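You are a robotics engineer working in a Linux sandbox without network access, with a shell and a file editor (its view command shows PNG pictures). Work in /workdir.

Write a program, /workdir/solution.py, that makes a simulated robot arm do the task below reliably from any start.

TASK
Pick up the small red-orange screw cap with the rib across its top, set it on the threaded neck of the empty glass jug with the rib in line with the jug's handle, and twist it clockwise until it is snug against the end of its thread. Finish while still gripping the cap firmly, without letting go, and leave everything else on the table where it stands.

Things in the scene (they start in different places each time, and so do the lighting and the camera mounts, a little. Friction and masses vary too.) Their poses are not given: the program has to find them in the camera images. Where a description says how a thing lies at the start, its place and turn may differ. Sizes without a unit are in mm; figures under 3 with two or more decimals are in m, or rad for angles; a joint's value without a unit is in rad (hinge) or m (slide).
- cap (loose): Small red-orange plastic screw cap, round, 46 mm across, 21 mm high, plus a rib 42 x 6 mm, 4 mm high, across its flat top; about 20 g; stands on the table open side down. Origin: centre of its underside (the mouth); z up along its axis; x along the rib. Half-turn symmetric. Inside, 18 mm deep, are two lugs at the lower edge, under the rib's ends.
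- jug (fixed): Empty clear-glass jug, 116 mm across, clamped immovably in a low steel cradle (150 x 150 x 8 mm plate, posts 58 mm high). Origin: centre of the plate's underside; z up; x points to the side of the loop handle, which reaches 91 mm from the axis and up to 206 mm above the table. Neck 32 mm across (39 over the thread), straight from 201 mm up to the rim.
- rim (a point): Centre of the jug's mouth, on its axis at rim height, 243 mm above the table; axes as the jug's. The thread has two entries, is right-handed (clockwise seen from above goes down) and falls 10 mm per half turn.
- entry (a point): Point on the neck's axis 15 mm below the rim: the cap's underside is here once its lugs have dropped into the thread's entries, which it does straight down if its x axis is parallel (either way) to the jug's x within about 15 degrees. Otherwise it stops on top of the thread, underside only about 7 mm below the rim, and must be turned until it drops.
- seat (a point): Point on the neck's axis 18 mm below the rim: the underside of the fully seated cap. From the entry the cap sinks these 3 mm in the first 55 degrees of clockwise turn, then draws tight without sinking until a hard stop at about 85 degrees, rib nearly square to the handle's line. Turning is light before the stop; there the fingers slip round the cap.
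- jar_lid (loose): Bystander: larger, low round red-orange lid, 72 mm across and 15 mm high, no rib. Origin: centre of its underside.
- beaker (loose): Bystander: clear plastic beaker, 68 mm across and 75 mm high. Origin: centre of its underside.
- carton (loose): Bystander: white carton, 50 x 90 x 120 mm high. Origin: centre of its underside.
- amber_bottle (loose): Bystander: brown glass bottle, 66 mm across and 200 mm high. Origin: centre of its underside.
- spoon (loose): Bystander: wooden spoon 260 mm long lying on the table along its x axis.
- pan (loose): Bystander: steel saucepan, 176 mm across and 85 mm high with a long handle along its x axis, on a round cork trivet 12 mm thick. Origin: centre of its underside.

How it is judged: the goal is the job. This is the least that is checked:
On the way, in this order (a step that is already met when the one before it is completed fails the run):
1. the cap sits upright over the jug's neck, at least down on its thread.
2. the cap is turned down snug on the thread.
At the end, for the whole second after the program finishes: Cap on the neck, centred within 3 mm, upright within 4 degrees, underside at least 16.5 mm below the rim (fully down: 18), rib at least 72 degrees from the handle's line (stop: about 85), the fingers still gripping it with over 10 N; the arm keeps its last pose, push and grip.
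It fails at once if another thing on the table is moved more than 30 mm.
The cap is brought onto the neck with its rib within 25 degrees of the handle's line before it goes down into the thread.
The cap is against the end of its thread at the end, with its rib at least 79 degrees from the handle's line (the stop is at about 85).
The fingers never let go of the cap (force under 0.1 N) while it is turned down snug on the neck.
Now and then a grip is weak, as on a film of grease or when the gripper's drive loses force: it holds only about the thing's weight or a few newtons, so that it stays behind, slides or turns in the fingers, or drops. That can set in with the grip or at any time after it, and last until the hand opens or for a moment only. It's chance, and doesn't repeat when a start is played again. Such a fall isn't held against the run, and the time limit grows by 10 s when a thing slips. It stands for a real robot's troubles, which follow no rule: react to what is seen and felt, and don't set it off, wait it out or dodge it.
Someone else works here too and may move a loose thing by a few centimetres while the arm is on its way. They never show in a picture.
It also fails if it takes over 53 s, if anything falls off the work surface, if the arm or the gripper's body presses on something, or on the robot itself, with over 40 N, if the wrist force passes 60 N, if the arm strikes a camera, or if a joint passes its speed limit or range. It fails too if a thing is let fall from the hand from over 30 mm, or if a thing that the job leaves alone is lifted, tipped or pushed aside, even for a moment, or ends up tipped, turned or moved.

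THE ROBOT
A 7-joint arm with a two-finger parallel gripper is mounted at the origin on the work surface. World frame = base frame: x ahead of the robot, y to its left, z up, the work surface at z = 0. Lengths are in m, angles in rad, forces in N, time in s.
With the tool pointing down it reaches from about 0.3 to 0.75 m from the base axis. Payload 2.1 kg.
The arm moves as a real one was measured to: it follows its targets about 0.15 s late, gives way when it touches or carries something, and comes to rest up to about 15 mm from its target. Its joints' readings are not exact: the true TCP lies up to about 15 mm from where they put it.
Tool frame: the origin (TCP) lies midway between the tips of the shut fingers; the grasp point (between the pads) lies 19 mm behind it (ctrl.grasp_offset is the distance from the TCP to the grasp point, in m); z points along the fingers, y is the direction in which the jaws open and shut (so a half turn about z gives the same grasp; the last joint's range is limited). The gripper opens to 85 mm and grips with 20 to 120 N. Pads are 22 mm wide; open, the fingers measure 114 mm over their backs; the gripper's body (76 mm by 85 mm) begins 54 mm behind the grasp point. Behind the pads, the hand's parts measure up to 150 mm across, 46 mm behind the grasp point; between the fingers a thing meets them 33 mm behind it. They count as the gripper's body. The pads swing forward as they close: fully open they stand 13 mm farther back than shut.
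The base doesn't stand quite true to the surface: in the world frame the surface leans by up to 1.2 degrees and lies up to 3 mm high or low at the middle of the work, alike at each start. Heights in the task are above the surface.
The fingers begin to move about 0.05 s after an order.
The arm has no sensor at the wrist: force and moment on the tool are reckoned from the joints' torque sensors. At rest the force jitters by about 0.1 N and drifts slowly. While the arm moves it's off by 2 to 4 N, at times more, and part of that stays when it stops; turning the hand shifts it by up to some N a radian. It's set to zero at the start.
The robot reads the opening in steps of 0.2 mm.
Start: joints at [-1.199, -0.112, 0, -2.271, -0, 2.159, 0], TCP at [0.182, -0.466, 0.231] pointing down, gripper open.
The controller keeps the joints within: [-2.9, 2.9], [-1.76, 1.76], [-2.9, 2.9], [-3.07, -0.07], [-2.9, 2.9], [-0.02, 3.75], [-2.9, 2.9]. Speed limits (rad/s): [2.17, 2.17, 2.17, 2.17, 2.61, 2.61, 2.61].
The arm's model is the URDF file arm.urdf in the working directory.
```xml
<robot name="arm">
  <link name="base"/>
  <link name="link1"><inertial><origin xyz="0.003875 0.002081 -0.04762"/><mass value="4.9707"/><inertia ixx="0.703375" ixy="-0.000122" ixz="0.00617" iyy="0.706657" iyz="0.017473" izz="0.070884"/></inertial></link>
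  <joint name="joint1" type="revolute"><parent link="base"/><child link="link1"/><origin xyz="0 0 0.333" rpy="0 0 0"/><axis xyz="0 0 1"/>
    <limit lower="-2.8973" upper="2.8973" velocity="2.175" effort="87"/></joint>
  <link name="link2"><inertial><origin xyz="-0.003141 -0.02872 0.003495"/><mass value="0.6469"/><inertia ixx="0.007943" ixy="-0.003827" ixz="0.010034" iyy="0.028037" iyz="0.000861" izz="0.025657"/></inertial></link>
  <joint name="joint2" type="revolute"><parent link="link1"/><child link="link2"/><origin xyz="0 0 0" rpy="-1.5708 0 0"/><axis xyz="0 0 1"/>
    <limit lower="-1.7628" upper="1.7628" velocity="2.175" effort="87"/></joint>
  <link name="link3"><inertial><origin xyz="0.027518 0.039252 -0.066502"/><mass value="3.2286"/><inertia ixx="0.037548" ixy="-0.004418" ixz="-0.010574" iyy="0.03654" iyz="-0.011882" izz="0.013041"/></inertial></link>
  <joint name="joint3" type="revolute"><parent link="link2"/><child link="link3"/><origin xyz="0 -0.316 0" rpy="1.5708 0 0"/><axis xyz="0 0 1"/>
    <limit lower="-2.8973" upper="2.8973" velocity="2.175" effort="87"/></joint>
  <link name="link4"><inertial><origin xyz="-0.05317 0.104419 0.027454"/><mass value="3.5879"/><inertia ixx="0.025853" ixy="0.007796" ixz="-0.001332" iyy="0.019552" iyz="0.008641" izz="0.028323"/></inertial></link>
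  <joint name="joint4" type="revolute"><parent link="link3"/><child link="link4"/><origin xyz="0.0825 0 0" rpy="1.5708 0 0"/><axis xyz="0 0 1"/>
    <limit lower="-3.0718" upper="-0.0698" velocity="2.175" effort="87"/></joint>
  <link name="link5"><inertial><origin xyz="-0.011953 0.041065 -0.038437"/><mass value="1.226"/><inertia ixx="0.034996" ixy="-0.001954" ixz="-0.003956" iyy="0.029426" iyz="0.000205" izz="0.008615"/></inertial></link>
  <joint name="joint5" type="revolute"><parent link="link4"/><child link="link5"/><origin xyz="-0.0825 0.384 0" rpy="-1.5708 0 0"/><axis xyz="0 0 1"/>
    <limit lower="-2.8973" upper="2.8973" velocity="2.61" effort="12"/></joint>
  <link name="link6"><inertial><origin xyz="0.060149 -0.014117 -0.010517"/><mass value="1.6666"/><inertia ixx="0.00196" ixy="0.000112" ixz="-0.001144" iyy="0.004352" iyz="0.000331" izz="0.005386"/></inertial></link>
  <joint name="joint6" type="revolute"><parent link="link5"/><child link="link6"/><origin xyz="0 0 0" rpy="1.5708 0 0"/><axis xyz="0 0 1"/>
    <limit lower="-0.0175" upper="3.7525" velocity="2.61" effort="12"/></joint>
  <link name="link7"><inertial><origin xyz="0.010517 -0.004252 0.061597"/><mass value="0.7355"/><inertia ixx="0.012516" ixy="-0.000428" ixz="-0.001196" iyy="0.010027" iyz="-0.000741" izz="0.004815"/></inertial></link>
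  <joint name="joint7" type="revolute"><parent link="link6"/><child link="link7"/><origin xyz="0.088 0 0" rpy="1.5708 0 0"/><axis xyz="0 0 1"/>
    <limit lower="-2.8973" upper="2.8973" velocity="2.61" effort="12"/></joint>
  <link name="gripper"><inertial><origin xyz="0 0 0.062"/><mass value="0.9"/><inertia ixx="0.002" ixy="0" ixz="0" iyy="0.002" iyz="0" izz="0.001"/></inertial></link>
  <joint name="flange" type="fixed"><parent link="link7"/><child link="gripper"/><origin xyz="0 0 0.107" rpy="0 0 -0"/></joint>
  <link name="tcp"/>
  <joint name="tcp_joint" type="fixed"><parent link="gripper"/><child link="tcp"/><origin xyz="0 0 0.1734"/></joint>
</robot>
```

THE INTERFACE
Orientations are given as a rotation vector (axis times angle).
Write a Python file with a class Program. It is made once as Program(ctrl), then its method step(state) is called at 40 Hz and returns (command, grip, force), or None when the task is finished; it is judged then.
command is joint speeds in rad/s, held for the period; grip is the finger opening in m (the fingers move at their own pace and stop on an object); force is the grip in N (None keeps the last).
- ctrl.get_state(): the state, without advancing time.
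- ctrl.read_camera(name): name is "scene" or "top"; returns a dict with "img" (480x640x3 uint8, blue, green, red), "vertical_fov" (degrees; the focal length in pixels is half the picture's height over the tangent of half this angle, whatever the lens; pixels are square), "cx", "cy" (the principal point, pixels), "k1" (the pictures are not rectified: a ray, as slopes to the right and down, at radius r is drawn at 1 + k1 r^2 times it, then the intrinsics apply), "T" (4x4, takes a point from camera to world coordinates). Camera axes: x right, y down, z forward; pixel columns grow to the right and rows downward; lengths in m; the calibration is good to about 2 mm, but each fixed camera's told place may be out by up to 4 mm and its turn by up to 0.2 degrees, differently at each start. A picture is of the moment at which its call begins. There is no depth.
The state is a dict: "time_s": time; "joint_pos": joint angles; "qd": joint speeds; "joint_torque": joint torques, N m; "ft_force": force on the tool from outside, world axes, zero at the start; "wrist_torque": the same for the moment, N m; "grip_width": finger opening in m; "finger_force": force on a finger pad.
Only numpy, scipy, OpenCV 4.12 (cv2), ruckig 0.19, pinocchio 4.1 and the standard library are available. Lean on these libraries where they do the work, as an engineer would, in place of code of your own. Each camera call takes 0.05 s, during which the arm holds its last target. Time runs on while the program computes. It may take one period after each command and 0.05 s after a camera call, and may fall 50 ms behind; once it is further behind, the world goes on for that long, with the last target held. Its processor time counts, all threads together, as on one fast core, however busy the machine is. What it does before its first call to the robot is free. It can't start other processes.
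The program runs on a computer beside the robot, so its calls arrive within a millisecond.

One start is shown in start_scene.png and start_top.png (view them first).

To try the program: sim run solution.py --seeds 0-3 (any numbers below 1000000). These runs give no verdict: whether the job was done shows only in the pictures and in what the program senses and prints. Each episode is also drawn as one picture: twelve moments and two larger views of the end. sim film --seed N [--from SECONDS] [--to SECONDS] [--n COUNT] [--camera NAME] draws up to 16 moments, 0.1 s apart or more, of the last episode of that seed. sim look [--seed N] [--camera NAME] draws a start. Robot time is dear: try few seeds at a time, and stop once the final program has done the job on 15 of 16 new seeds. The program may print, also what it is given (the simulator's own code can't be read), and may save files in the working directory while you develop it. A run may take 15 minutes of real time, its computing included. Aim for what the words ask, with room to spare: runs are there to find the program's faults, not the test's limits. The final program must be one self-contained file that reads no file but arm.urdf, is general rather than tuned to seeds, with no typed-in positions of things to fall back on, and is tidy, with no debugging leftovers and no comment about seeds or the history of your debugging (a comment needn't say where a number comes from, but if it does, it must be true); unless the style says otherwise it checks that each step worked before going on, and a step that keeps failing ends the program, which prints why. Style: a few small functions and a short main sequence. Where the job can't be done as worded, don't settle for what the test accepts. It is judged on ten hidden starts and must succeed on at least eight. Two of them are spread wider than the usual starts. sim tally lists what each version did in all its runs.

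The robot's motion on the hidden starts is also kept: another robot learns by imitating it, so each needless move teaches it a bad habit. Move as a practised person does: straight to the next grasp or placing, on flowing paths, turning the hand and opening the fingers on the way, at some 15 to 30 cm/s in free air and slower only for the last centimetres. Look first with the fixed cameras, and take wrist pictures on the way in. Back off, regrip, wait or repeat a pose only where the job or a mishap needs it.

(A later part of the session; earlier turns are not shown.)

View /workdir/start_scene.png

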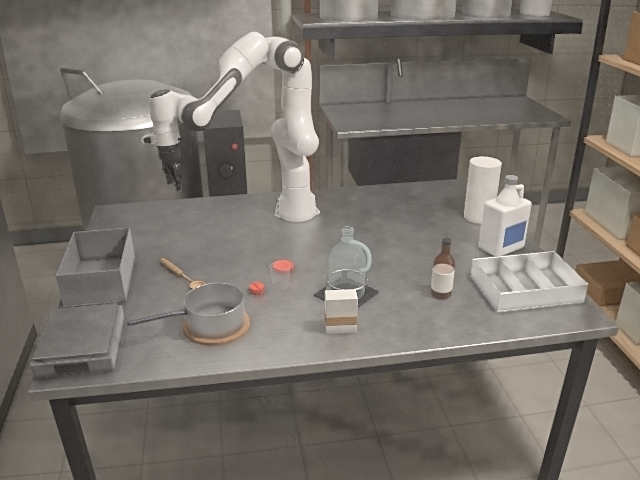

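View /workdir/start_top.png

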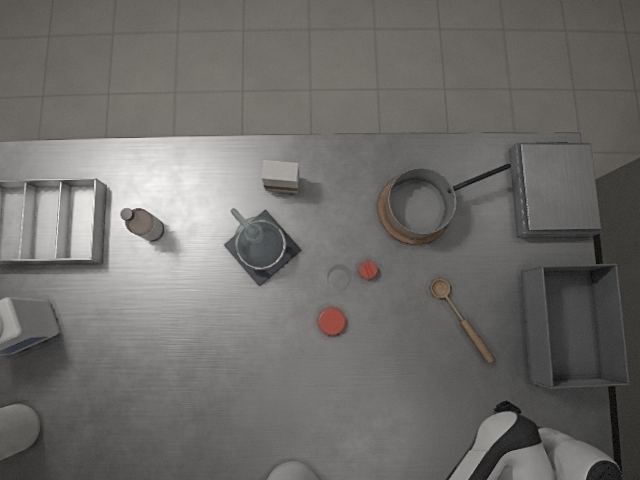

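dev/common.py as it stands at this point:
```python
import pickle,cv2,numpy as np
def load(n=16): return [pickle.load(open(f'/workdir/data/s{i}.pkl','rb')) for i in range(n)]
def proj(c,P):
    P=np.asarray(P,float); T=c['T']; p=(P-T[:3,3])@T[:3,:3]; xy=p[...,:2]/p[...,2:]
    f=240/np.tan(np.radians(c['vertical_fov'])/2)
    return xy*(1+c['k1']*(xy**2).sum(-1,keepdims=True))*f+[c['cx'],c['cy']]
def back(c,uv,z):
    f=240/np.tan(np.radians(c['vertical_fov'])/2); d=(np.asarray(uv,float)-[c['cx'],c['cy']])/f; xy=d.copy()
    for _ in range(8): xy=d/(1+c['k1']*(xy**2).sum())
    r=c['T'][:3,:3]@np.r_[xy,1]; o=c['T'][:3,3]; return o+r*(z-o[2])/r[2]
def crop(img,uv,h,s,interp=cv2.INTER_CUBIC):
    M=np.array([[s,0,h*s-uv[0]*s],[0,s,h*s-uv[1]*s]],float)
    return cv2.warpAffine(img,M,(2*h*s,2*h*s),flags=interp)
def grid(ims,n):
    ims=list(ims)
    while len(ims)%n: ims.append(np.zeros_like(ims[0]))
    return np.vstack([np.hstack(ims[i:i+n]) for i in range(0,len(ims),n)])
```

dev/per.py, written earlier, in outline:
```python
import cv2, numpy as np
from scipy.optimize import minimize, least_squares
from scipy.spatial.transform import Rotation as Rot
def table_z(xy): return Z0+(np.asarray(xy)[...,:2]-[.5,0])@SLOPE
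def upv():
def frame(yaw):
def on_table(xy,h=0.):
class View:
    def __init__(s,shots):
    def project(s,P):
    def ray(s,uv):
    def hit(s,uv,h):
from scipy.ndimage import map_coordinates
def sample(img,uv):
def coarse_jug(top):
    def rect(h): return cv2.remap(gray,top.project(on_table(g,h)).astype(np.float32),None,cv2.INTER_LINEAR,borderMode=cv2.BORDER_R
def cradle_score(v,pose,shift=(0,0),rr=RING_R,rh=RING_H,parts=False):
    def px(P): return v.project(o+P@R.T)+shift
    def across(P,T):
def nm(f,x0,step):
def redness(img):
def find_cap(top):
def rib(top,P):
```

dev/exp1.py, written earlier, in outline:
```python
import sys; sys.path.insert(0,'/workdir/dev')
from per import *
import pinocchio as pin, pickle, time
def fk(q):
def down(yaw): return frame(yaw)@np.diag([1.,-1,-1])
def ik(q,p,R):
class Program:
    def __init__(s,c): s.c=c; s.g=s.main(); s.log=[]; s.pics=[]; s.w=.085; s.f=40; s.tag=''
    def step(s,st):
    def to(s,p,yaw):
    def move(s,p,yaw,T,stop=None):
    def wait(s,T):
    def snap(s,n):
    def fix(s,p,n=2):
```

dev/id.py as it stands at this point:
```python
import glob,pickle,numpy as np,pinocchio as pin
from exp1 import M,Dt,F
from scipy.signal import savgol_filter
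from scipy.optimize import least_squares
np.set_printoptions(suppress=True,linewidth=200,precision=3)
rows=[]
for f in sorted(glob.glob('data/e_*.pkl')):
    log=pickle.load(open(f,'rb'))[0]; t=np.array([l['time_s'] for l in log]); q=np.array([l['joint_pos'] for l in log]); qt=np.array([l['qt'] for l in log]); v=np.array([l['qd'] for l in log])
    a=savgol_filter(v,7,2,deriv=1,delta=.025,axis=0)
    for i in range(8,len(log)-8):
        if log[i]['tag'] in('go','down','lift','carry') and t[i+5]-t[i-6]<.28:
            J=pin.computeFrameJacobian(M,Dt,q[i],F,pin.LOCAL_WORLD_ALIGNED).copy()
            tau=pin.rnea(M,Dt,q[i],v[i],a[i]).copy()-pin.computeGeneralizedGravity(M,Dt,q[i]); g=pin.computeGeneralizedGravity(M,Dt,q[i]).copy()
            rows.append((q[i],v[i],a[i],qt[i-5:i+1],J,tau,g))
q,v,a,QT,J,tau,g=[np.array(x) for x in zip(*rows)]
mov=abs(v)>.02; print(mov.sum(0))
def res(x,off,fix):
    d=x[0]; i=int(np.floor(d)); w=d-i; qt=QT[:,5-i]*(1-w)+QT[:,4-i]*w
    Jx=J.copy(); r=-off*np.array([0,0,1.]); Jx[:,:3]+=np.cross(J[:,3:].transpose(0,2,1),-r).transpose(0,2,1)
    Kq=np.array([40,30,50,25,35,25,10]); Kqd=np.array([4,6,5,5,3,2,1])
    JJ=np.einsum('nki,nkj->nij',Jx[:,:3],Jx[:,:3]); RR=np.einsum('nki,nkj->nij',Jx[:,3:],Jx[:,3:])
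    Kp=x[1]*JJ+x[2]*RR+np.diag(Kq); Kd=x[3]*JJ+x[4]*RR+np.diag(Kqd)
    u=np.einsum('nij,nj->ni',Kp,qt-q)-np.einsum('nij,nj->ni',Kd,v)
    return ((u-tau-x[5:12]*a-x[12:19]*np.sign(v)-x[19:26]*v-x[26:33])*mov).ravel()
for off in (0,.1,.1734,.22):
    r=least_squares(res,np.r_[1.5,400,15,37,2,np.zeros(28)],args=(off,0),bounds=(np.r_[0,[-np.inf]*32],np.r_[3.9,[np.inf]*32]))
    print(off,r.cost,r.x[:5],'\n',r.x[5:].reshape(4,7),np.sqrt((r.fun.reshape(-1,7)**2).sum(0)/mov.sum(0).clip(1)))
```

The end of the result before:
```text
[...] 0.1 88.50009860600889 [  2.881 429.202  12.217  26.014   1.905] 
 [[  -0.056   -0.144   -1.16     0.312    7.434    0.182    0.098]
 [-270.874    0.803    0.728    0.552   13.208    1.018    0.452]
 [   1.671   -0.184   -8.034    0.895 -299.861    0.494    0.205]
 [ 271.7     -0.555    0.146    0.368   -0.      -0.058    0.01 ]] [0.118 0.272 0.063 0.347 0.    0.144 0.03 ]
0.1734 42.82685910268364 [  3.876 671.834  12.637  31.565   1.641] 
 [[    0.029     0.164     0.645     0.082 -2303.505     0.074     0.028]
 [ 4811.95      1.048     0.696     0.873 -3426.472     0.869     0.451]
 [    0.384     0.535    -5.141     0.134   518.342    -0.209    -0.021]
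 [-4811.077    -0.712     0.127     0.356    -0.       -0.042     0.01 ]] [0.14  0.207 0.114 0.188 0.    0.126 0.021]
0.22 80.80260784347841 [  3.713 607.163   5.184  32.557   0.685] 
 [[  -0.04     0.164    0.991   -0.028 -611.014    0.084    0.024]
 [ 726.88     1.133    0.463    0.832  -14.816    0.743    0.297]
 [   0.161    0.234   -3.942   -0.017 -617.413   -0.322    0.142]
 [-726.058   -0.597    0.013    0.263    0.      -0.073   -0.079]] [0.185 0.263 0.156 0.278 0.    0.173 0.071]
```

```bash
cd /workdir; cat > dev/id2.py <<'E'
exec(open('dev/id.py').read().split("mov=")[0].replace("qt[i-5:i+1]","qt[i-14:i+1]").replace("range(8,","range(14,").replace("t[i-6]<.28","t[i-14]<.48"))
mov=abs(v)>.02
JJ=np.einsum('nki,nkj->nij',J[:,:3],J[:,:3]); RR=np.einsum('nki,nkj->nij',J[:,3:],J[:,3:])
def res(x):
    w=np.r_[x[33:47],1-x[33:47].sum()]; qt=np.einsum('k,nkj->nj',w,QT[:,::-1])
    Kq=np.array([40,30,50,25,35,25,10])*x[0]; Kqd=np.array([4,6,5,5,3,2,1])
    Kp=x[1]*JJ+x[2]*RR+np.diag(Kq); Kd=x[3]*JJ+x[4]*RR+np.diag(Kqd)
    u=np.einsum('nij,nj->ni',Kp,qt-q)-np.einsum('nij,nj->ni',Kd,v)
    return np.r_[((u-tau-x[5:12]*a-x[12:19]*np.sign(v)-x[19:26]*v-x[26:33])*mov).ravel(),.3*x[5:33],3*np.diff(w),(x[1:5]-[750,15,37,2])*[.1,5,2,30]]
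r=least_squares(res,np.r_[1,750,15,37,2,np.zeros(28),0,0,0,0,1,np.zeros(9)],x_scale='jac')
print(r.cost,r.x[:5],'\n',r.x[5:33].reshape(4,7),r.x[33:],np.sqrt((r.fun[:q.size].reshape(-1,7)**2).sum(0)/mov.sum(0).clip(1)))
E
python3 dev/id2.py
```

```text
602.2602264120851 [  1.117 610.566  14.428  36.206   2.102] 
 [[ 0.209  0.036 -1.697  0.764 -0.     0.139  0.097]
 [ 0.501  0.632  1.095  0.598 -0.     1.501  0.513]
 [ 3.456  0.763  0.135  2.338  0.     1.353  0.486]
 [ 0.501 -0.889  0.542  0.611 -0.     0.021 -0.039]] [-0.064  0.113  0.259  0.303  0.255  0.161  0.066  0.    -0.028 -0.03  -0.02  -0.011 -0.006 -0.002] [0.172 0.549 0.107 0.884 0.    0.431 0.058]
```

```bash
cd /workdir; sed -i 's/^mov=abs(v)>.02$/mov=abs(v)>.02; J[:,:3]+=np.cross(J[:,3:].transpose(0,2,1),[0,0,.1734]).transpose(0,2,1)/' dev/id2.py; python3 dev/id2.py
```

```text
39.66874924016467 [  0.807 740.54   15.036  37.016   1.987] 
 [[ 0.168  0.265  0.744  0.128  0.     0.021  0.033]
 [ 0.36   0.979  0.614  0.891 -0.     0.741  0.454]
 [-0.32   0.214 -0.24  -0.643  0.    -0.486 -0.3  ]
 [ 0.36  -0.74   0.112  0.402  0.     0.004  0.076]] [-0.119  0.016  0.164  0.267  0.307  0.288  0.22   0.121  0.009 -0.092 -0.152 -0.151 -0.079  0.043] [0.164 0.194 0.135 0.16  0.    0.124 0.035]
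```

```bash
cd /workdir; cat > dev/disc.py <<'E'
from common import *
from per import *
from exp1 import fk,M,Dt
import glob,pinocchio as pin
np.set_printoptions(suppress=True,linewidth=200,precision=2)
def disc_edges(v,C,R,r0=.033):
    th=np.linspace(0,2*np.pi,48,endpoint=False); d=np.outer(np.cos(th),R[:,0])+np.outer(np.sin(th),R[:,1]); rr=np.arange(.018,.052,.0005)
    P=C+d[:,None]*rr[None,:,None]; uv=v.project(P); g=sample(np.exp(v.gray),uv); dg=g[:,4:]-g[:,:-4]; i=dg.argmax(1)+2
    return uv[np.arange(48),i],dg.max(1)
A=[];B=[]
if __name__=='__main__':
  for f in sorted(glob.glob('data/e_*.pkl')):
    log,pics,info=pickle.load(open(f,'rb'))
    for n,st,s,t in pics:
        if n in('start','touch','pre','grip','rim'): continue
        p,R=fk(st['joint_pos']); C=p-.36*R[:,2]
        for c,L,h,k in((s,A,32,5),(t,B,40,4)):
            uv=proj(c,C); im=crop(c['img'],uv,h,k)
            for hh in (.28,.32,.36,.40): cv2.drawMarker(im,tuple(((proj(c,p-hh*R[:,2])-uv)*k+160).astype(int)),(0,255,0),0,6)
            L.append(im)
  cv2.imwrite('dev/a.png',np.vstack([grid(A[:12],6),grid(B[:12],6)]))
E
python3 dev/disc.py
```

View /workdir/dev/a.png

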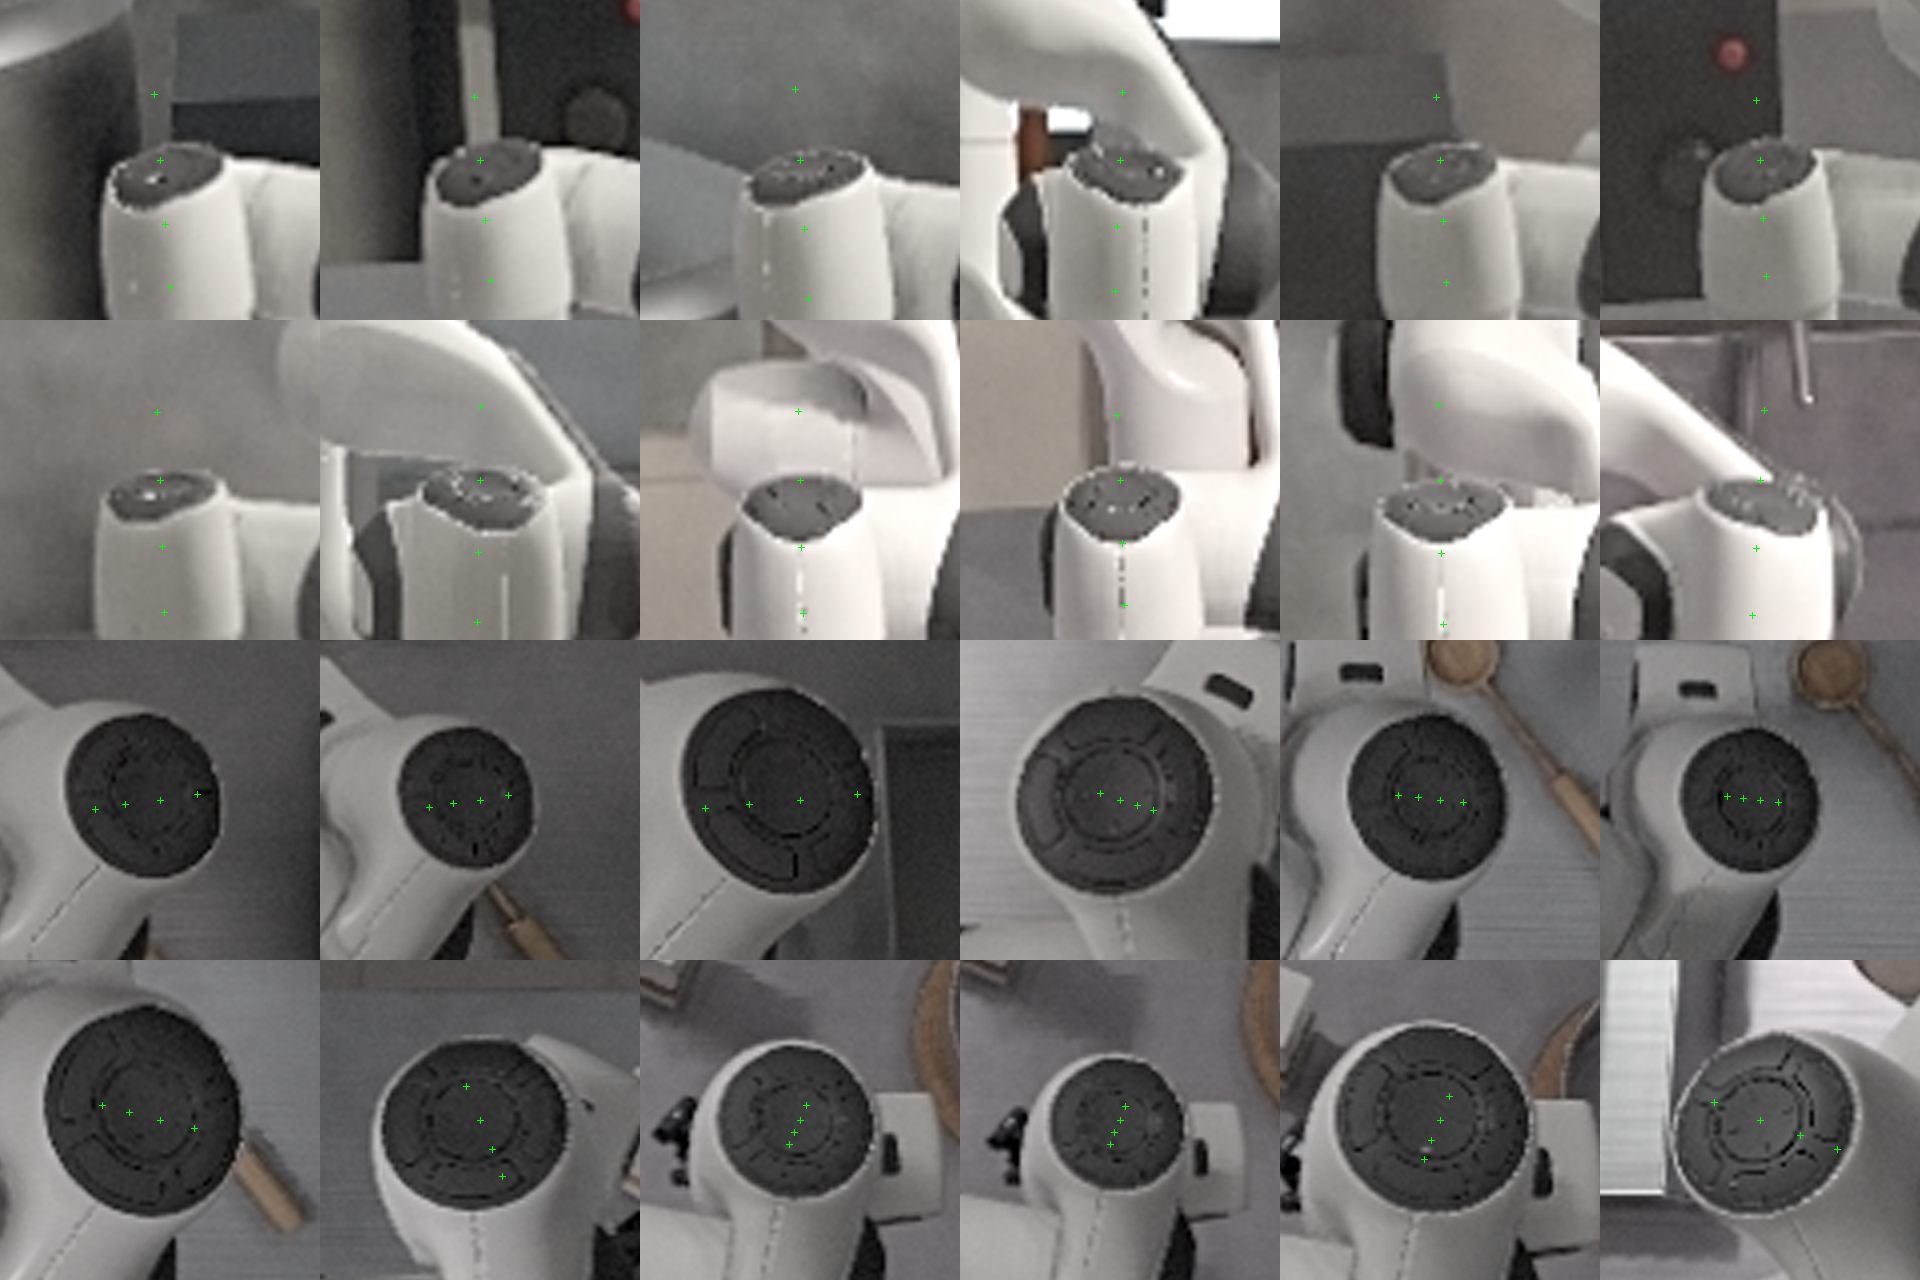

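```bash
cd /workdir; mkdir -p data/e1; mv data/e_*.pkl data/e1/; cat > dev/arm.py <<'E'
import numpy as np, pinocchio as pin, ruckig
from collections import deque
from per import frame
DT=.025
JOINT_BIAS=np.zeros(7)
KQ,DQ=np.diag([40.,30,50,25,35,25,10]),np.diag([4.,6,5,5,3,2,1])
KX,DX=np.diag([750.]*3+[15.]*3),np.diag([37.]*3+[2.]*3)
FRICTION=np.array([.7,.9,.6,.7,.6,.7,.42])
class Arm:
    def __init__(s,st):
        s.model=pin.buildModelFromUrdf('arm.urdf'); s.data=s.model.createData(); s.tcp=s.model.getFrameId('tcp'); s.flange=s.model.getFrameId('gripper')
        s.sense(st); s.q_ref=s.q.copy(); s.q_sent=s.q.copy(); s.v_ref=np.zeros(7); s.slip=np.zeros(7); s.trim=np.zeros(6); s.past=deque([s.q.copy()]*5,5)
        s.otg=ruckig.Ruckig(6,DT); s.inp=ruckig.InputParameter(6); s.out=ruckig.OutputParameter(6)
        yaw=np.arctan2(s.R[1,0],s.R[0,0]); t=pin.log3(s.R@(frame(yaw)@np.diag([1.,-1,-1])).T)
        s.inp.current_position=s.inp.target_position=[*s.p,yaw,*t[:2]]
        s.inp.max_velocity=[.25,.25,.25,1.5,1,1]; s.inp.max_acceleration=[.7,.7,.7,4,3,3]; s.inp.max_jerk=[4,4,4,20,20,20]; s.learn=np.ones(6); s.done=True
    def fk(s,q):
        pin.framesForwardKinematics(s.model,s.data,q); T=s.data.oMf[s.tcp]; return T.translation.copy(),T.rotation.copy()
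    def jac(s,q,f): return pin.computeFrameJacobian(s.model,s.data,q,f,pin.LOCAL_WORLD_ALIGNED)
    def sense(s,st): s.st=st; s.q=st['joint_pos']+JOINT_BIAS; s.p,s.R=s.fk(s.q)
    def err(s,q,p,R):
        a,B=s.fk(q); return np.r_[p-a,pin.log3(R@B.T)]
    def go(s,p,yaw,tilt=(0,0),speed=.25):
        s.inp.target_position=[*p,yaw,*tilt]; s.inp.max_velocity=[speed]*3+[1.5,1,1]; s.done=False
    def command(s):
        s.done=s.otg.update(s.inp,s.out)==ruckig.Result.Finished; s.out.pass_to_input(s.inp); x=np.array(s.inp.current_position); s.x=x
        R=pin.exp3(np.r_[x[4:],0])@frame(x[3])@np.diag([1.,-1,-1]); q=s.q_ref.copy(); k=[0,1,3,4,5,6]
        for _ in range(2): q[k]+=np.linalg.solve(s.jac(q,s.tcp)[:,k],s.err(q,x[:3],R))
        v=(q-s.q_ref)/DT; a=(v-s.v_ref)/DT; s.q_ref,s.v_ref=q,v
        J=s.jac(q,s.flange).copy(); K=KQ+J.T@KX@J; D=DQ+J.T@DX@J
        s.e=e=s.err(s.q,*s.fk(s.past[1])); s.past.append(q); Ji=np.zeros((7,6)); Ji[k]=np.linalg.inv(s.jac(q,s.tcp)[:,k])
        e=np.clip(e,-np.array([.003]*3+[.01]*3),[.003]*3+[.01]*3)*s.learn
        s.trim+=2.5*DT*e
        want=np.tanh((v+5*Ji@e)/.01); s.slip+=.4*(want-s.slip)
        Mq=pin.crba(s.model,s.data,q)
        tgt=q+Ji@s.trim+np.linalg.solve(K,D@v+FRICTION*s.slip+.7*Mq@a)
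        cmd=np.clip((tgt-s.q_sent)/DT,-2,2); s.q_sent=s.q_sent+cmd*DT; return cmd
E
cat > dev/sur.py <<'E'
from arm import *
import arm as A
np.set_printoptions(suppress=True,linewidth=200,precision=1)
def run(fs=1,delay=.09,verbose=False):
    q=np.array([-1.199,-.108,0,-2.27,0,2.159,0]); v=np.zeros(7); a=Arm(dict(joint_pos=q)); m=a.model; d=m.createData(); qt=q.copy(); h=.0025; H=deque([qt.copy()]*int(delay/h),int(delay/h)); fr=np.array([.7,1,.65,.85,.7,.75,.45])*fs; bias=np.array([0,-.6,0,.3,0,0,0])
    plan=[([.48,-.2,.12],.5,.25,.2),([.48,-.2,.006],.5,.15,.6),([.48,-.2,.3],.5,.25,0),([.6,.2,.27],-.3,.25,.1),([.602,.197,.24],-.3,.03,.6),([.603,.199,.24],-.3,.03,.8)]; out=[]
    for p,y,sp,w in plan:
        a.go(p,y,speed=sp); n=0;i=0
        while n<=w/DT:
            a.sense(dict(joint_pos=q.copy())); c=a.command(); n+=a.done; i+=1
            J=pin.computeFrameJacobian(m,d,q,a.flange,pin.LOCAL_WORLD_ALIGNED); K=KQ+J.T@KX@J; D=DQ+J.T@DX@J; Mi=np.linalg.inv(pin.crba(m,d,q)+np.diag([.1]*4+[.05]*3))
            for _ in range(10):
                qt=qt+c*h; H.append(qt); v=v+h*Mi@(K@(H[0]-q)-D@v-bias); f=np.zeros(7)
                for it in range(4):
                    for j in range(7):
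                        nf=np.clip(f[j]-v[j]/Mi[j,j]/h,-fr[j],fr[j]); v=v+h*Mi[:,j]*(nf-f[j]); f[j]=nf
                q=q+v*h
            if verbose and i%4==0: print(a.p*1e3,a.e*1e3,c*100)
            if n==6 or n>w/DT: out.append(a.e[:3]*1e3)
    print(fs,delay,np.array(out).round(1).tolist())
run(verbose=True); run(.7); run(1.3); run(1,.12)
E
python3 dev/sur.py
```

```text
[ 181.6 -465.8  229.9] [ 0. -0.  0. -0. -0.  0.] [ 18.6 -13.7  -5.4 -31.2   0.1  31.6 -25.8]
[ 181.7 -465.6  229.7] [ 0.6  0.5 -0.6 -0.4 -0.2  3.1] [ 35.9 -22.3  -2.9 -44.4  -1.4  32.2 -45.1]
[ 184.5 -462.5  226.6] [ 2.5  2.1 -1.7 -2.6 -1.1 11.8] [ 54.7 -23.7  -3.5 -45.4  -1.3  27.2 -71.1]
[ 194.8 -453.1  218.1] [ 3.5  4.  -0.5 -3.5 -1.7 18.2] [ 70.1  -6.   -4.1 -30.1  -0.9  23.  -92.1]
[ 213.2 -435.4  208.5] [ 3.4  4.1  1.5 -4.  -2.3 21.2] [ 71.2   5.8  -2.5 -15.5   0.2  18.7 -92.8]
[ 237.9 -412.3  200.4] [ 2.2  2.   2.1 -2.8 -2.1 19.2] [ 71.7   7.9  -0.3 -12.2   1.1  18.9 -77.7]
[ 264.7 -388.6  193.6] [ 0.4 -0.3  1.2 -0.4 -0.8 12.9] [ 70.4  25.9  -0.2   2.7   1.7  18.1 -79.2]
[ 290.4 -366.   187.4] [-0.3 -1.6 -0.2  1.8  0.8  7.5] [ 69.2  26.2  -0.1   5.9   1.6  17.4 -79.8]
[ 314.9 -344.4  181.2] [ 0.2 -1.9 -1.5  3.4  2.3  4.4] [ 68.   37.7   0.   21.9   1.3  10.1 -80.2]
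[ 339.5 -323.5  173.7] [ 0.6 -1.4 -1.6  3.8  3.1  2.2] [ 66.4  39.    0.1  22.4   0.8  13.6 -81.1]
[ 364.  -302.4  165. ] [ 1.1 -1.2 -0.4  3.2  2.9  0.8] [ 64.3  43.1   0.2  29.5   0.   11.3 -82.5]
[ 389.2 -281.6  156.7] [ 0.9 -0.7  0.3  2.2  2.1 -0.2] [ 61.6  46.7   0.3  36.5  -0.3   8.5 -79.9]
[ 414.8 -260.7  148.7] [ 0.3 -0.2  0.6  1.4  1.2 -0.9] [ 49.8  35.7   0.5  26.2   0.3  10.7 -51.3]
[ 440.  -239.8  141. ] [-0.7  0.1  0.8  0.6  0.2 -5.4] [ 29.7  23.4   2.6  10.8   0.7  15.5 -15.5]
[ 461.9 -220.   133.3] [ -2.6  -0.8   0.9  -0.1  -1.  -13.5] [12.   8.8  3.8 -1.1  0.6 14.2  7.3]
[ 476.7 -205.3  125.6] [ -4.3  -2.3   1.2  -0.7  -2.2 -19.5] [ -0.7 -12.8   3.6 -12.3   0.3   4.   17.9]
[ 483.5 -198.7  119. ] [ -4.8  -2.7   2.3  -1.   -2.8 -21.4] [-15.5 -16.2  15.2 -14.3 -11.5  -4.   55. ]
[ 484.  -198.6  117.1] [ -4.   -1.4   3.   -1.1  -2.8 -18. ] [-2.8 -5.5  1.7 -2.4 -0.4 -7.   8.9]
[ 483.5 -200.8  118.3] [ -3.5   0.8   1.7  -0.2  -0.8 -13.6] [ 6.1 -3.1 -5.  -4.   0.2  4.3  4. ]
[ 481.8 -202.3  120.4] [-1.8  2.3 -0.4  0.9  1.8 -8.1] [ 4.1 30.9 -2.8  8.4 -0.1 25.4  3.2]
[ 480.6 -201.8  120.8] [-0.6  1.8 -1.5  0.8  1.7 -4.8] [ 1.  33.9 -0.3 -0.9 -0.2 35.1  2. ]
[ 479.  -200.7  118.4] [ 1.   0.7 -3.7 -0.4 -1.1 -2.4] [-0.7 32.1  0.9 -4.7  0.4 40.2  0.2]
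[ 478.3 -199.7  109.3] [ 1.7 -0.3 -5.6 -0.4 -1.1 -0.9] [-3.8 31.2  2.9 -3.   2.2 36.3 -8.6]
[ 478.1 -199.2   93.6] [ 1.9 -0.8 -4.4 -0.2 -0.7 -0.3] [-2.4 42.9  1.6 10.3  2.  30.2 -7.8]
[ 478.4 -199.4   75.9] [ 1.6 -0.6 -1.7 -0.1 -0.7 -0.3] [-0.3 40.1  0.2  6.8  0.9 32.5 -1.7]
[ 479.1 -199.6   59. ] [ 0.9 -0.4  0.2  0.1 -0.3 -0.4] [-0.  37.7  0.   4.7  0.9 33.1 -1. ]
[ 479.3 -199.7   43.2] [ 0.7 -0.3  1.   0.3  0.2 -0.4] [ 0.1 32.   0.   3.7  1.1 29.1 -1.1]
[ 479.6 -199.8   28.4] [ 0.4 -0.2  0.8  0.6  0.7 -0.4] [ 0.1 12.2  0.  -1.4  1.2 13.6 -1.1]
[ 480.  -200.    14.8] [ 0.   0.   1.2  0.7  1.  -0.4] [ 0.1 -2.3 -0.  -3.7  0.8 -0.7 -0.9]
[ 480.4 -200.2    5.2] [-0.4  0.2  3.   0.7  1.  -0.4] [  0.  -31.3  -0.1 -15.    0.4 -49.   -0.5]
[ 480.6 -200.3    2.4] [-0.6  0.3  3.7  0.6  0.6 -0.4] [ 0.  -6.3 -0.  -4.   0.3 -6.3 -0.2]
[ 481.2 -200.5    3.3] [-1.2  0.5  2.7  1.3  2.3 -0.4] [-0.  -2.9  0.  -1.4  0.2 -2.6 -0. ]
[ 481.5 -200.6    5.1] [-1.5  0.6  0.9  1.4  2.7 -0.4] [-0.  -1.   0.  -0.9  0.1 -0.5  0. ]
[ 481.3 -200.6    6.5] [-1.3  0.6 -0.5  0.9  1.4 -0.4] [-0.   7.   0.  -4.   0.1 31.4  0. ]
[ 481.1 -200.5    7.2] [-1.1  0.5 -1.2  0.7  0.9 -0.4] [-0.   6.5  0.   1.5  0.1 10.6 -0. ]
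[ 480.6 -200.3    6.9] [-0.6  0.3 -0.9  0.3  0.1 -0.4] [ 0.   1.9 -0.   1.3  0.2  1.  -0. ]
[ 479.9 -200.     6.5] [ 0.1  0.  -0.5 -0.1 -1.  -0.4] [  0.  -30.4   0.1  -4.6   0.3 -52.8  -0.1]
[ 479.9 -200.     6.5] [ 0.1 -0.   0.2 -0.1 -1.  -0.4] [ -0.  -41.2   0.  -11.    0.1 -33.8   0.2]
[ 480.5 -200.3    8.5] [-0.5  0.3  2.8  0.7  0.9 -0.4] [ -0.1 -50.8  -0.   -7.1  -0.4 -45.6   0.6]
[ 480.7 -200.3   17.5] [-0.7  0.3  5.2  0.5  0.6 -0.4] [ -0.2 -57.1  -0.   -0.2  -0.9 -59.    1.1]
[ 480.8 -200.4   35.4] [-0.8  0.4  5.6  0.3  0.1 -0.4] [ -0.2 -42.4  -0.   23.6  -1.3 -71.7   1.5]
[ 480.6 -200.3   60.7] [-0.6  0.3  3.8  0.1 -0.1 -0.4] [ -0.2 -47.7   0.1  16.5  -1.1 -65.4   1.4]
[ 479.4 -199.7   88.6] [ 0.6 -0.3  0.9  0.2  0.1 -0.4] [ -0.1 -43.1   0.1  19.8  -1.  -63.5   1.3]
[ 478.  -199.2  115.5] [ 2.  -0.8 -1.   0.2  0.2 -0.4] [ -0.1 -36.9   0.1  25.5  -0.8 -63.1   1. ]
[ 477.7 -199.   141.2] [ 2.3 -1.  -1.7  0.3  0.5 -0.4] [ -0.1 -31.8   0.   30.5  -0.6 -63.1   0.8]
[ 478.1 -199.2  165.9] [ 1.9 -0.8 -1.4  0.2  0.5 -0.4] [ -0.  -27.5   0.   35.   -0.5 -63.4   0.6]
[ 478.8 -199.5  190.2] [ 1.2 -0.5 -0.7  0.1  0.3 -0.4] [ -0.  -23.7   0.   39.1  -0.3 -63.8   0.5]
[ 479.6 -199.8  214.4] [ 0.4 -0.2  0.  -0.1 -0.2 -0.4] [ -0.  -19.2  -0.   43.   -0.3 -63.3   0.4]
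[ 480.2 -200.   239. ] [-0.2  0.   0.4 -0.3 -0.7 -0.4] [  0.  -11.    0.   35.5  -0.6 -47.    0.5]
[ 480.5 -200.1  263.5] [-0.5  0.1 -0.3 -0.5 -1.  -0.4] [  0.   -9.2   0.   19.1  -0.3 -24.9   0.3]
[ 480.5 -200.1  284.5] [-0.5  0.1 -2.4 -0.6 -1.1 -0.4] [ 0.  -5.6 -0.   4.1 -0.1 -5.6  0.2]
[ 480.4 -200.1  297.9] [-0.4  0.1 -3.9 -0.6 -1.2 -0.4] [ 0.  -5.4 -0.  -6.6  0.3  7.1  0.1]
[ 480.4 -200.1  303. ] [-0.4  0.1 -3.9 -0.8 -1.6 -0.4] [ -0.   -4.5  -0.  -12.1   0.3  23.7   0. ]
[ 480.1 -200.   302.7] [-0.1 -0.  -2.7 -1.2 -2.6 -0.4] [19.1 21.3 -5.3 12.1 -2.9  6.  46.6]
[ 479.7 -199.7  301.3] [ 1.   0.4 -1.9 -1.5 -3.3 -2.9] [29.2  9.2 -3.1 11.1 -1.5 -2.8 90.4]
[ 482.4 -197.3  298.7] [ 2.4  2.6 -0.8 -0.8 -1.6 -7.8] [40.2 -3.2 -2.6 -8.6 -0.7  8.2 90.1]
[ 489.  -187.1  295.5] [ 2.   3.8  0.9 -0.3 -0.4 -7. ] [ 50.6 -16.6  -2.8 -23.5   0.   14.   95.9]
[ 497.1 -168.5  293.3] [ 0.4  3.6  1.6 -0.3 -0.5 -2.7] [51.2 -1.9 -1.8 -4.6  0.5  3.8 95.5]
[ 504.9 -143.6  292.7] [-1.   2.1  0.8 -0.2 -0.5  0.3] [50.  13.3 -0.   9.6 -0.1 -0.1 93.5]
[ 511.7 -116.5  291.8] [-1.4 -0.   0.1 -0.2 -0.4  2.4] [ 48.6  25.6   0.   30.3   0.  -13.   91.6]
[517.1 -90.5 291.1] [-0.5 -1.1 -0.6  0.   0.5  3.6] [47.5 17.4  0.1 17.   0.2 -2.1 90.2]
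[522.3 -65.6 289.5] [ 0.7 -0.9 -0.5  0.2  1.9  4. ] [46.7 20.1  0.1 21.1  0.4 -7.1 89.3]
[528.2 -41.1 287.5] [ 1.2 -0.4 -0.   0.1  2.1  3.7] [ 45.9  24.6   0.2  30.8   0.2 -23.8  88.6]
[534.6 -16.5 285.7] [ 1.1  0.   0.2 -0.   0.9  3.1] [44.9 26.5  0.2 29.9 -0.1 -8.6 87.8]
[541.6   8.4 284.1] [ 0.5  0.1  0.4 -0.   0.6  2.2] [43.5 29.   0.2 33.   0.2 -7.  86.6]
[548.8  33.5 282.5] [-0.2  0.   0.5 -0.1  1.1  1.4] [42.  31.6  0.3 36.6  0.5 -6.5 85.3]
[555.8  58.6 281. ] [-0.9 -0.1  0.5 -0.2  2.4  0.7] [40.5 34.4  0.3 41.1  0.7 -7.9 83.8]
[562.3  83.6 279.5] [-1.  -0.2  0.5 -0.3  2.5  0.3] [39.  37.5  0.3 46.   0.4 -9.7 82.5]
[568.5 108.6 278.2] [-0.8 -0.1  0.3 -0.3  2.  -0. ] [ 37.4  40.7   0.3  51.4   0.4 -11.6  81. ]
[574.6 133.5 276.9] [-0.5 -0.   0.1 -0.3  1.5 -0.2] [ 27.6  37.6   1.   48.7   1.4 -10.9  71.9]
[580.7 158.3 275.6] [-0.2 -0.4 -0.1 -0.2  1.  -0.2] [14.2 29.   2.3 37.6  1.4 -7.  58.5]
[586.9 180.3 274.1] [-0.1 -2.1 -0.1 -0.   0.5  0.1] [ 4.7 21.8  2.5 27.4  0.4 -3.5 36.4]
[593.4 195.4 272.4] [-0.2 -3.6  0.1  0.2 -0.2  1.1] [ -0.2 -11.1   2.3 -18.5  -1.2  13.3 -12.7]
[599.7 202.3 270.7] [-1.2 -3.8  0.4  0.5 -0.9  7. ] [-12.1 -39.8   7.6 -56.7   7.7  41.8 -70.8]
[602.6 202.9 269.1] [-2.6 -2.9  0.9  0.9 -1.5 10.2] [ -2.1  -7.9   0.7 -10.9   1.8   6.6 -10.8]
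[602.9 200.8 269.7] [-2.9 -0.8  0.3  0.6 -0.9  9.1] [  3.9   0.6  -3.4 -12.1  -0.5  13.2  -2.3]
[601.8 199.4 270.1] [-1.7  0.4 -0.8  0.8 -1.5  4.3] [ 3.3  1.7 -3.1 -4.   0.1  6.7 -0.4]
[600.4 198.8 268.3] [-0.1  0.7 -1.7  1.2 -2.6  0.6] [-0.9  9.5  1.3  1.5 -1.7  7.  12.3]
[599.7 198.6 264.9] [ 0.8  0.7 -1.3  1.1 -2.4 -0.9] [-2.   3.9  1.8 -3.8 -0.5  8.   4.3]
[599.3 198.5 261.3] [ 1.4  0.5 -0.7  0.9 -1.6 -0.9] [-2.2  3.4  1.4 -3.5  0.6  7.4 -3.7]
[599.3 198.5 257.9] [ 1.5  0.3 -0.3  0.5 -0.6 -0.9] [-2.   3.7  1.  -2.9  0.7  6.7 -4.5]
[599.8 198.6 254.7] [ 1.2 -0.1 -0.1  0.3  0.2 -0.8] [-1.6  3.4  0.6 -3.1  0.6  6.5 -4.2]
[600.4 198.4 251.5] [ 0.8 -0.2  0.1  0.1  0.6 -0.3] [-0.6  3.  -0.2 -3.5  0.5  6.5 -3.4]
[601.1 197.9 248.5] [0.3 0.  0.1 0.1 0.7 0.8] [ 0.7  2.8 -1.3 -3.8  0.4  6.4 -2.7]
[601.6 197.5 245.5] [-0.1  0.2  0.1  0.1  0.6  1.7] [ 0.8  2.7 -1.2 -3.9  0.3  6.5 -1.9]
[601.9 197.3 242.5] [-0.1  0.1  0.1  0.2  0.4  1.1] [-0.8 -2.6  0.4  2.4  0.2 -5.   0.7]
[602.  197.3 239.7] [-0.1 -0.2  0.5  0.2  0.3 -0.1] [  0.6   2.2  -1.5   9.7  -1.1 -26.9   9.7]
[602.  197.2 239. ] [-0.  -0.2  1.   0.3  0.1 -0.3] [-0.1 -0.5  0.   2.  -0.1 -5.7  1.1]
[602.  197.2 239. ] [-0.  -0.2  1.   0.3  0.1 -0.2] [-0.  -0.3 -0.1  0.5  0.1 -1.2  0.1]
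[602.  197.2 239. ] [-0.  -0.2  1.   0.3  0.1 -0.2] [ 0.  -0.3 -0.1  0.3  0.1 -0.6 -0.1]
[602.  197.2 239. ] [-0.  -0.2  1.   0.3  0.1 -0.2] [ 0.  -0.3 -0.1  0.3  0.1 -0.5 -0.1]
[602.1 197.2 239.1] [-0.1 -0.2  0.9  0.3  0.2 -0.1] [ 0.1  0.1 -0.1  0.6  0.1 -0.6 -0.1]
[602.1 197.1 239.5] [-0.1 -0.1  0.5  0.1  0.7 -0.1] [13.2  8.7 -7.3 13.5 -3.5 -9.2 24.9]
[602.3 197.2 239.7] [ 0.1  0.4  0.3 -0.1  1.2 -0. ] [-3.5 -1.9  0.7 -1.7  1.1 -0.2 -3.3]
[602.9 197.6 240.7] [ 0.   1.3 -0.7 -0.5  2.7 -0.3] [ 1.   2.8 -0.1  2.8 -0.2 -0.1  2.5]
[603.2 197.8 241.4] [-0.2  1.2 -1.4 -0.6  3.  -0.4] [ 0.5  0.4  0.  -1.1  0.   3.3  0.9]
[603.2 197.9 241.2] [-0.2  1.1 -1.2 -0.5  2.7 -0.7] [-0.1  0.7  0.4  0.3  0.1  0.2  0.5]
[603.  198.2 240.6] [ 0.   0.8 -0.6 -0.2  1.8 -1.2] [-1.   0.1  1.2  0.   0.1 -0.2  0.4]
[602.9 198.5 240.1] [ 0.1  0.5 -0.1  0.   1.  -1.6] [-1.2 -1.1  1.2 -1.1  0.1  0.1  0.4]
[603.  198.6 239.8] [ 0.   0.4  0.2  0.1  0.8 -1.7] [-0.3 -1.3  0.4 -1.3  0.1  0.2  0.5]
[603.  198.6 239.9] [-0.   0.4  0.1  0.   0.9 -1.8] [-0.1 -0.2  0.2 -0.1  0.1 -0.1  0.5]
[603.  198.7 240. ] [-0.   0.3  0.  -0.   1.1 -1.9] [-0.1  0.1  0.2  0.1  0.1 -0.3  0.5]
1 0.09 [[-3.7, 0.2, 2.1], [-3.0, 1.8, 0.9], [-1.0, 0.4, 3.1], [-0.4, 0.2, -0.8], [-0.4, 0.1, -3.6], [-2.8, -2.3, 0.9], [-0.0, -0.2, 1.0], [-0.1, -0.2, 0.8], [-0.2, 1.2, -1.4], [-0.0, 0.3, 0.0]]
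0.7 0.09 [[-2.7, 0.4, 1.8], [-1.0, 1.8, 0.4], [-1.1, 0.8, 2.8], [0.6, 0.0, -1.2], [-0.3, -0.2, -3.6], [-3.0, -1.7, 1.1], [0.5, -0.1, 0.9], [0.2, 0.0, -0.7], [-0.5, 0.3, 0.4], [-0.4, 0.1, -0.2]]
1.3 0.09 [[-3.8, -0.3, 2.8], [-3.7, 1.1, 1.9], [-0.9, 0.9, 2.7], [-2.0, 1.1, 0.3], [-0.7, -0.0, -3.5], [-2.7, -2.7, 0.9], [0.5, 0.2, 1.1], [0.3, 0.4, 0.9], [-0.4, 1.2, -0.9], [-0.8, 0.1, 0.1]]
1 0.12 [[-9.8, -6.2, 5.3], [-9.4, -4.2, 4.0], [-0.3, -0.1, 7.1], [-0.6, 0.1, 1.7], [-0.4, 0.3, -10.2], [-4.9, -9.8, 1.3], [0.5, -0.1, 1.9], [-0.5, -0.3, 0.4], [-0.1, 1.0, -0.7], [-0.0, 0.3, -0.2]]
```

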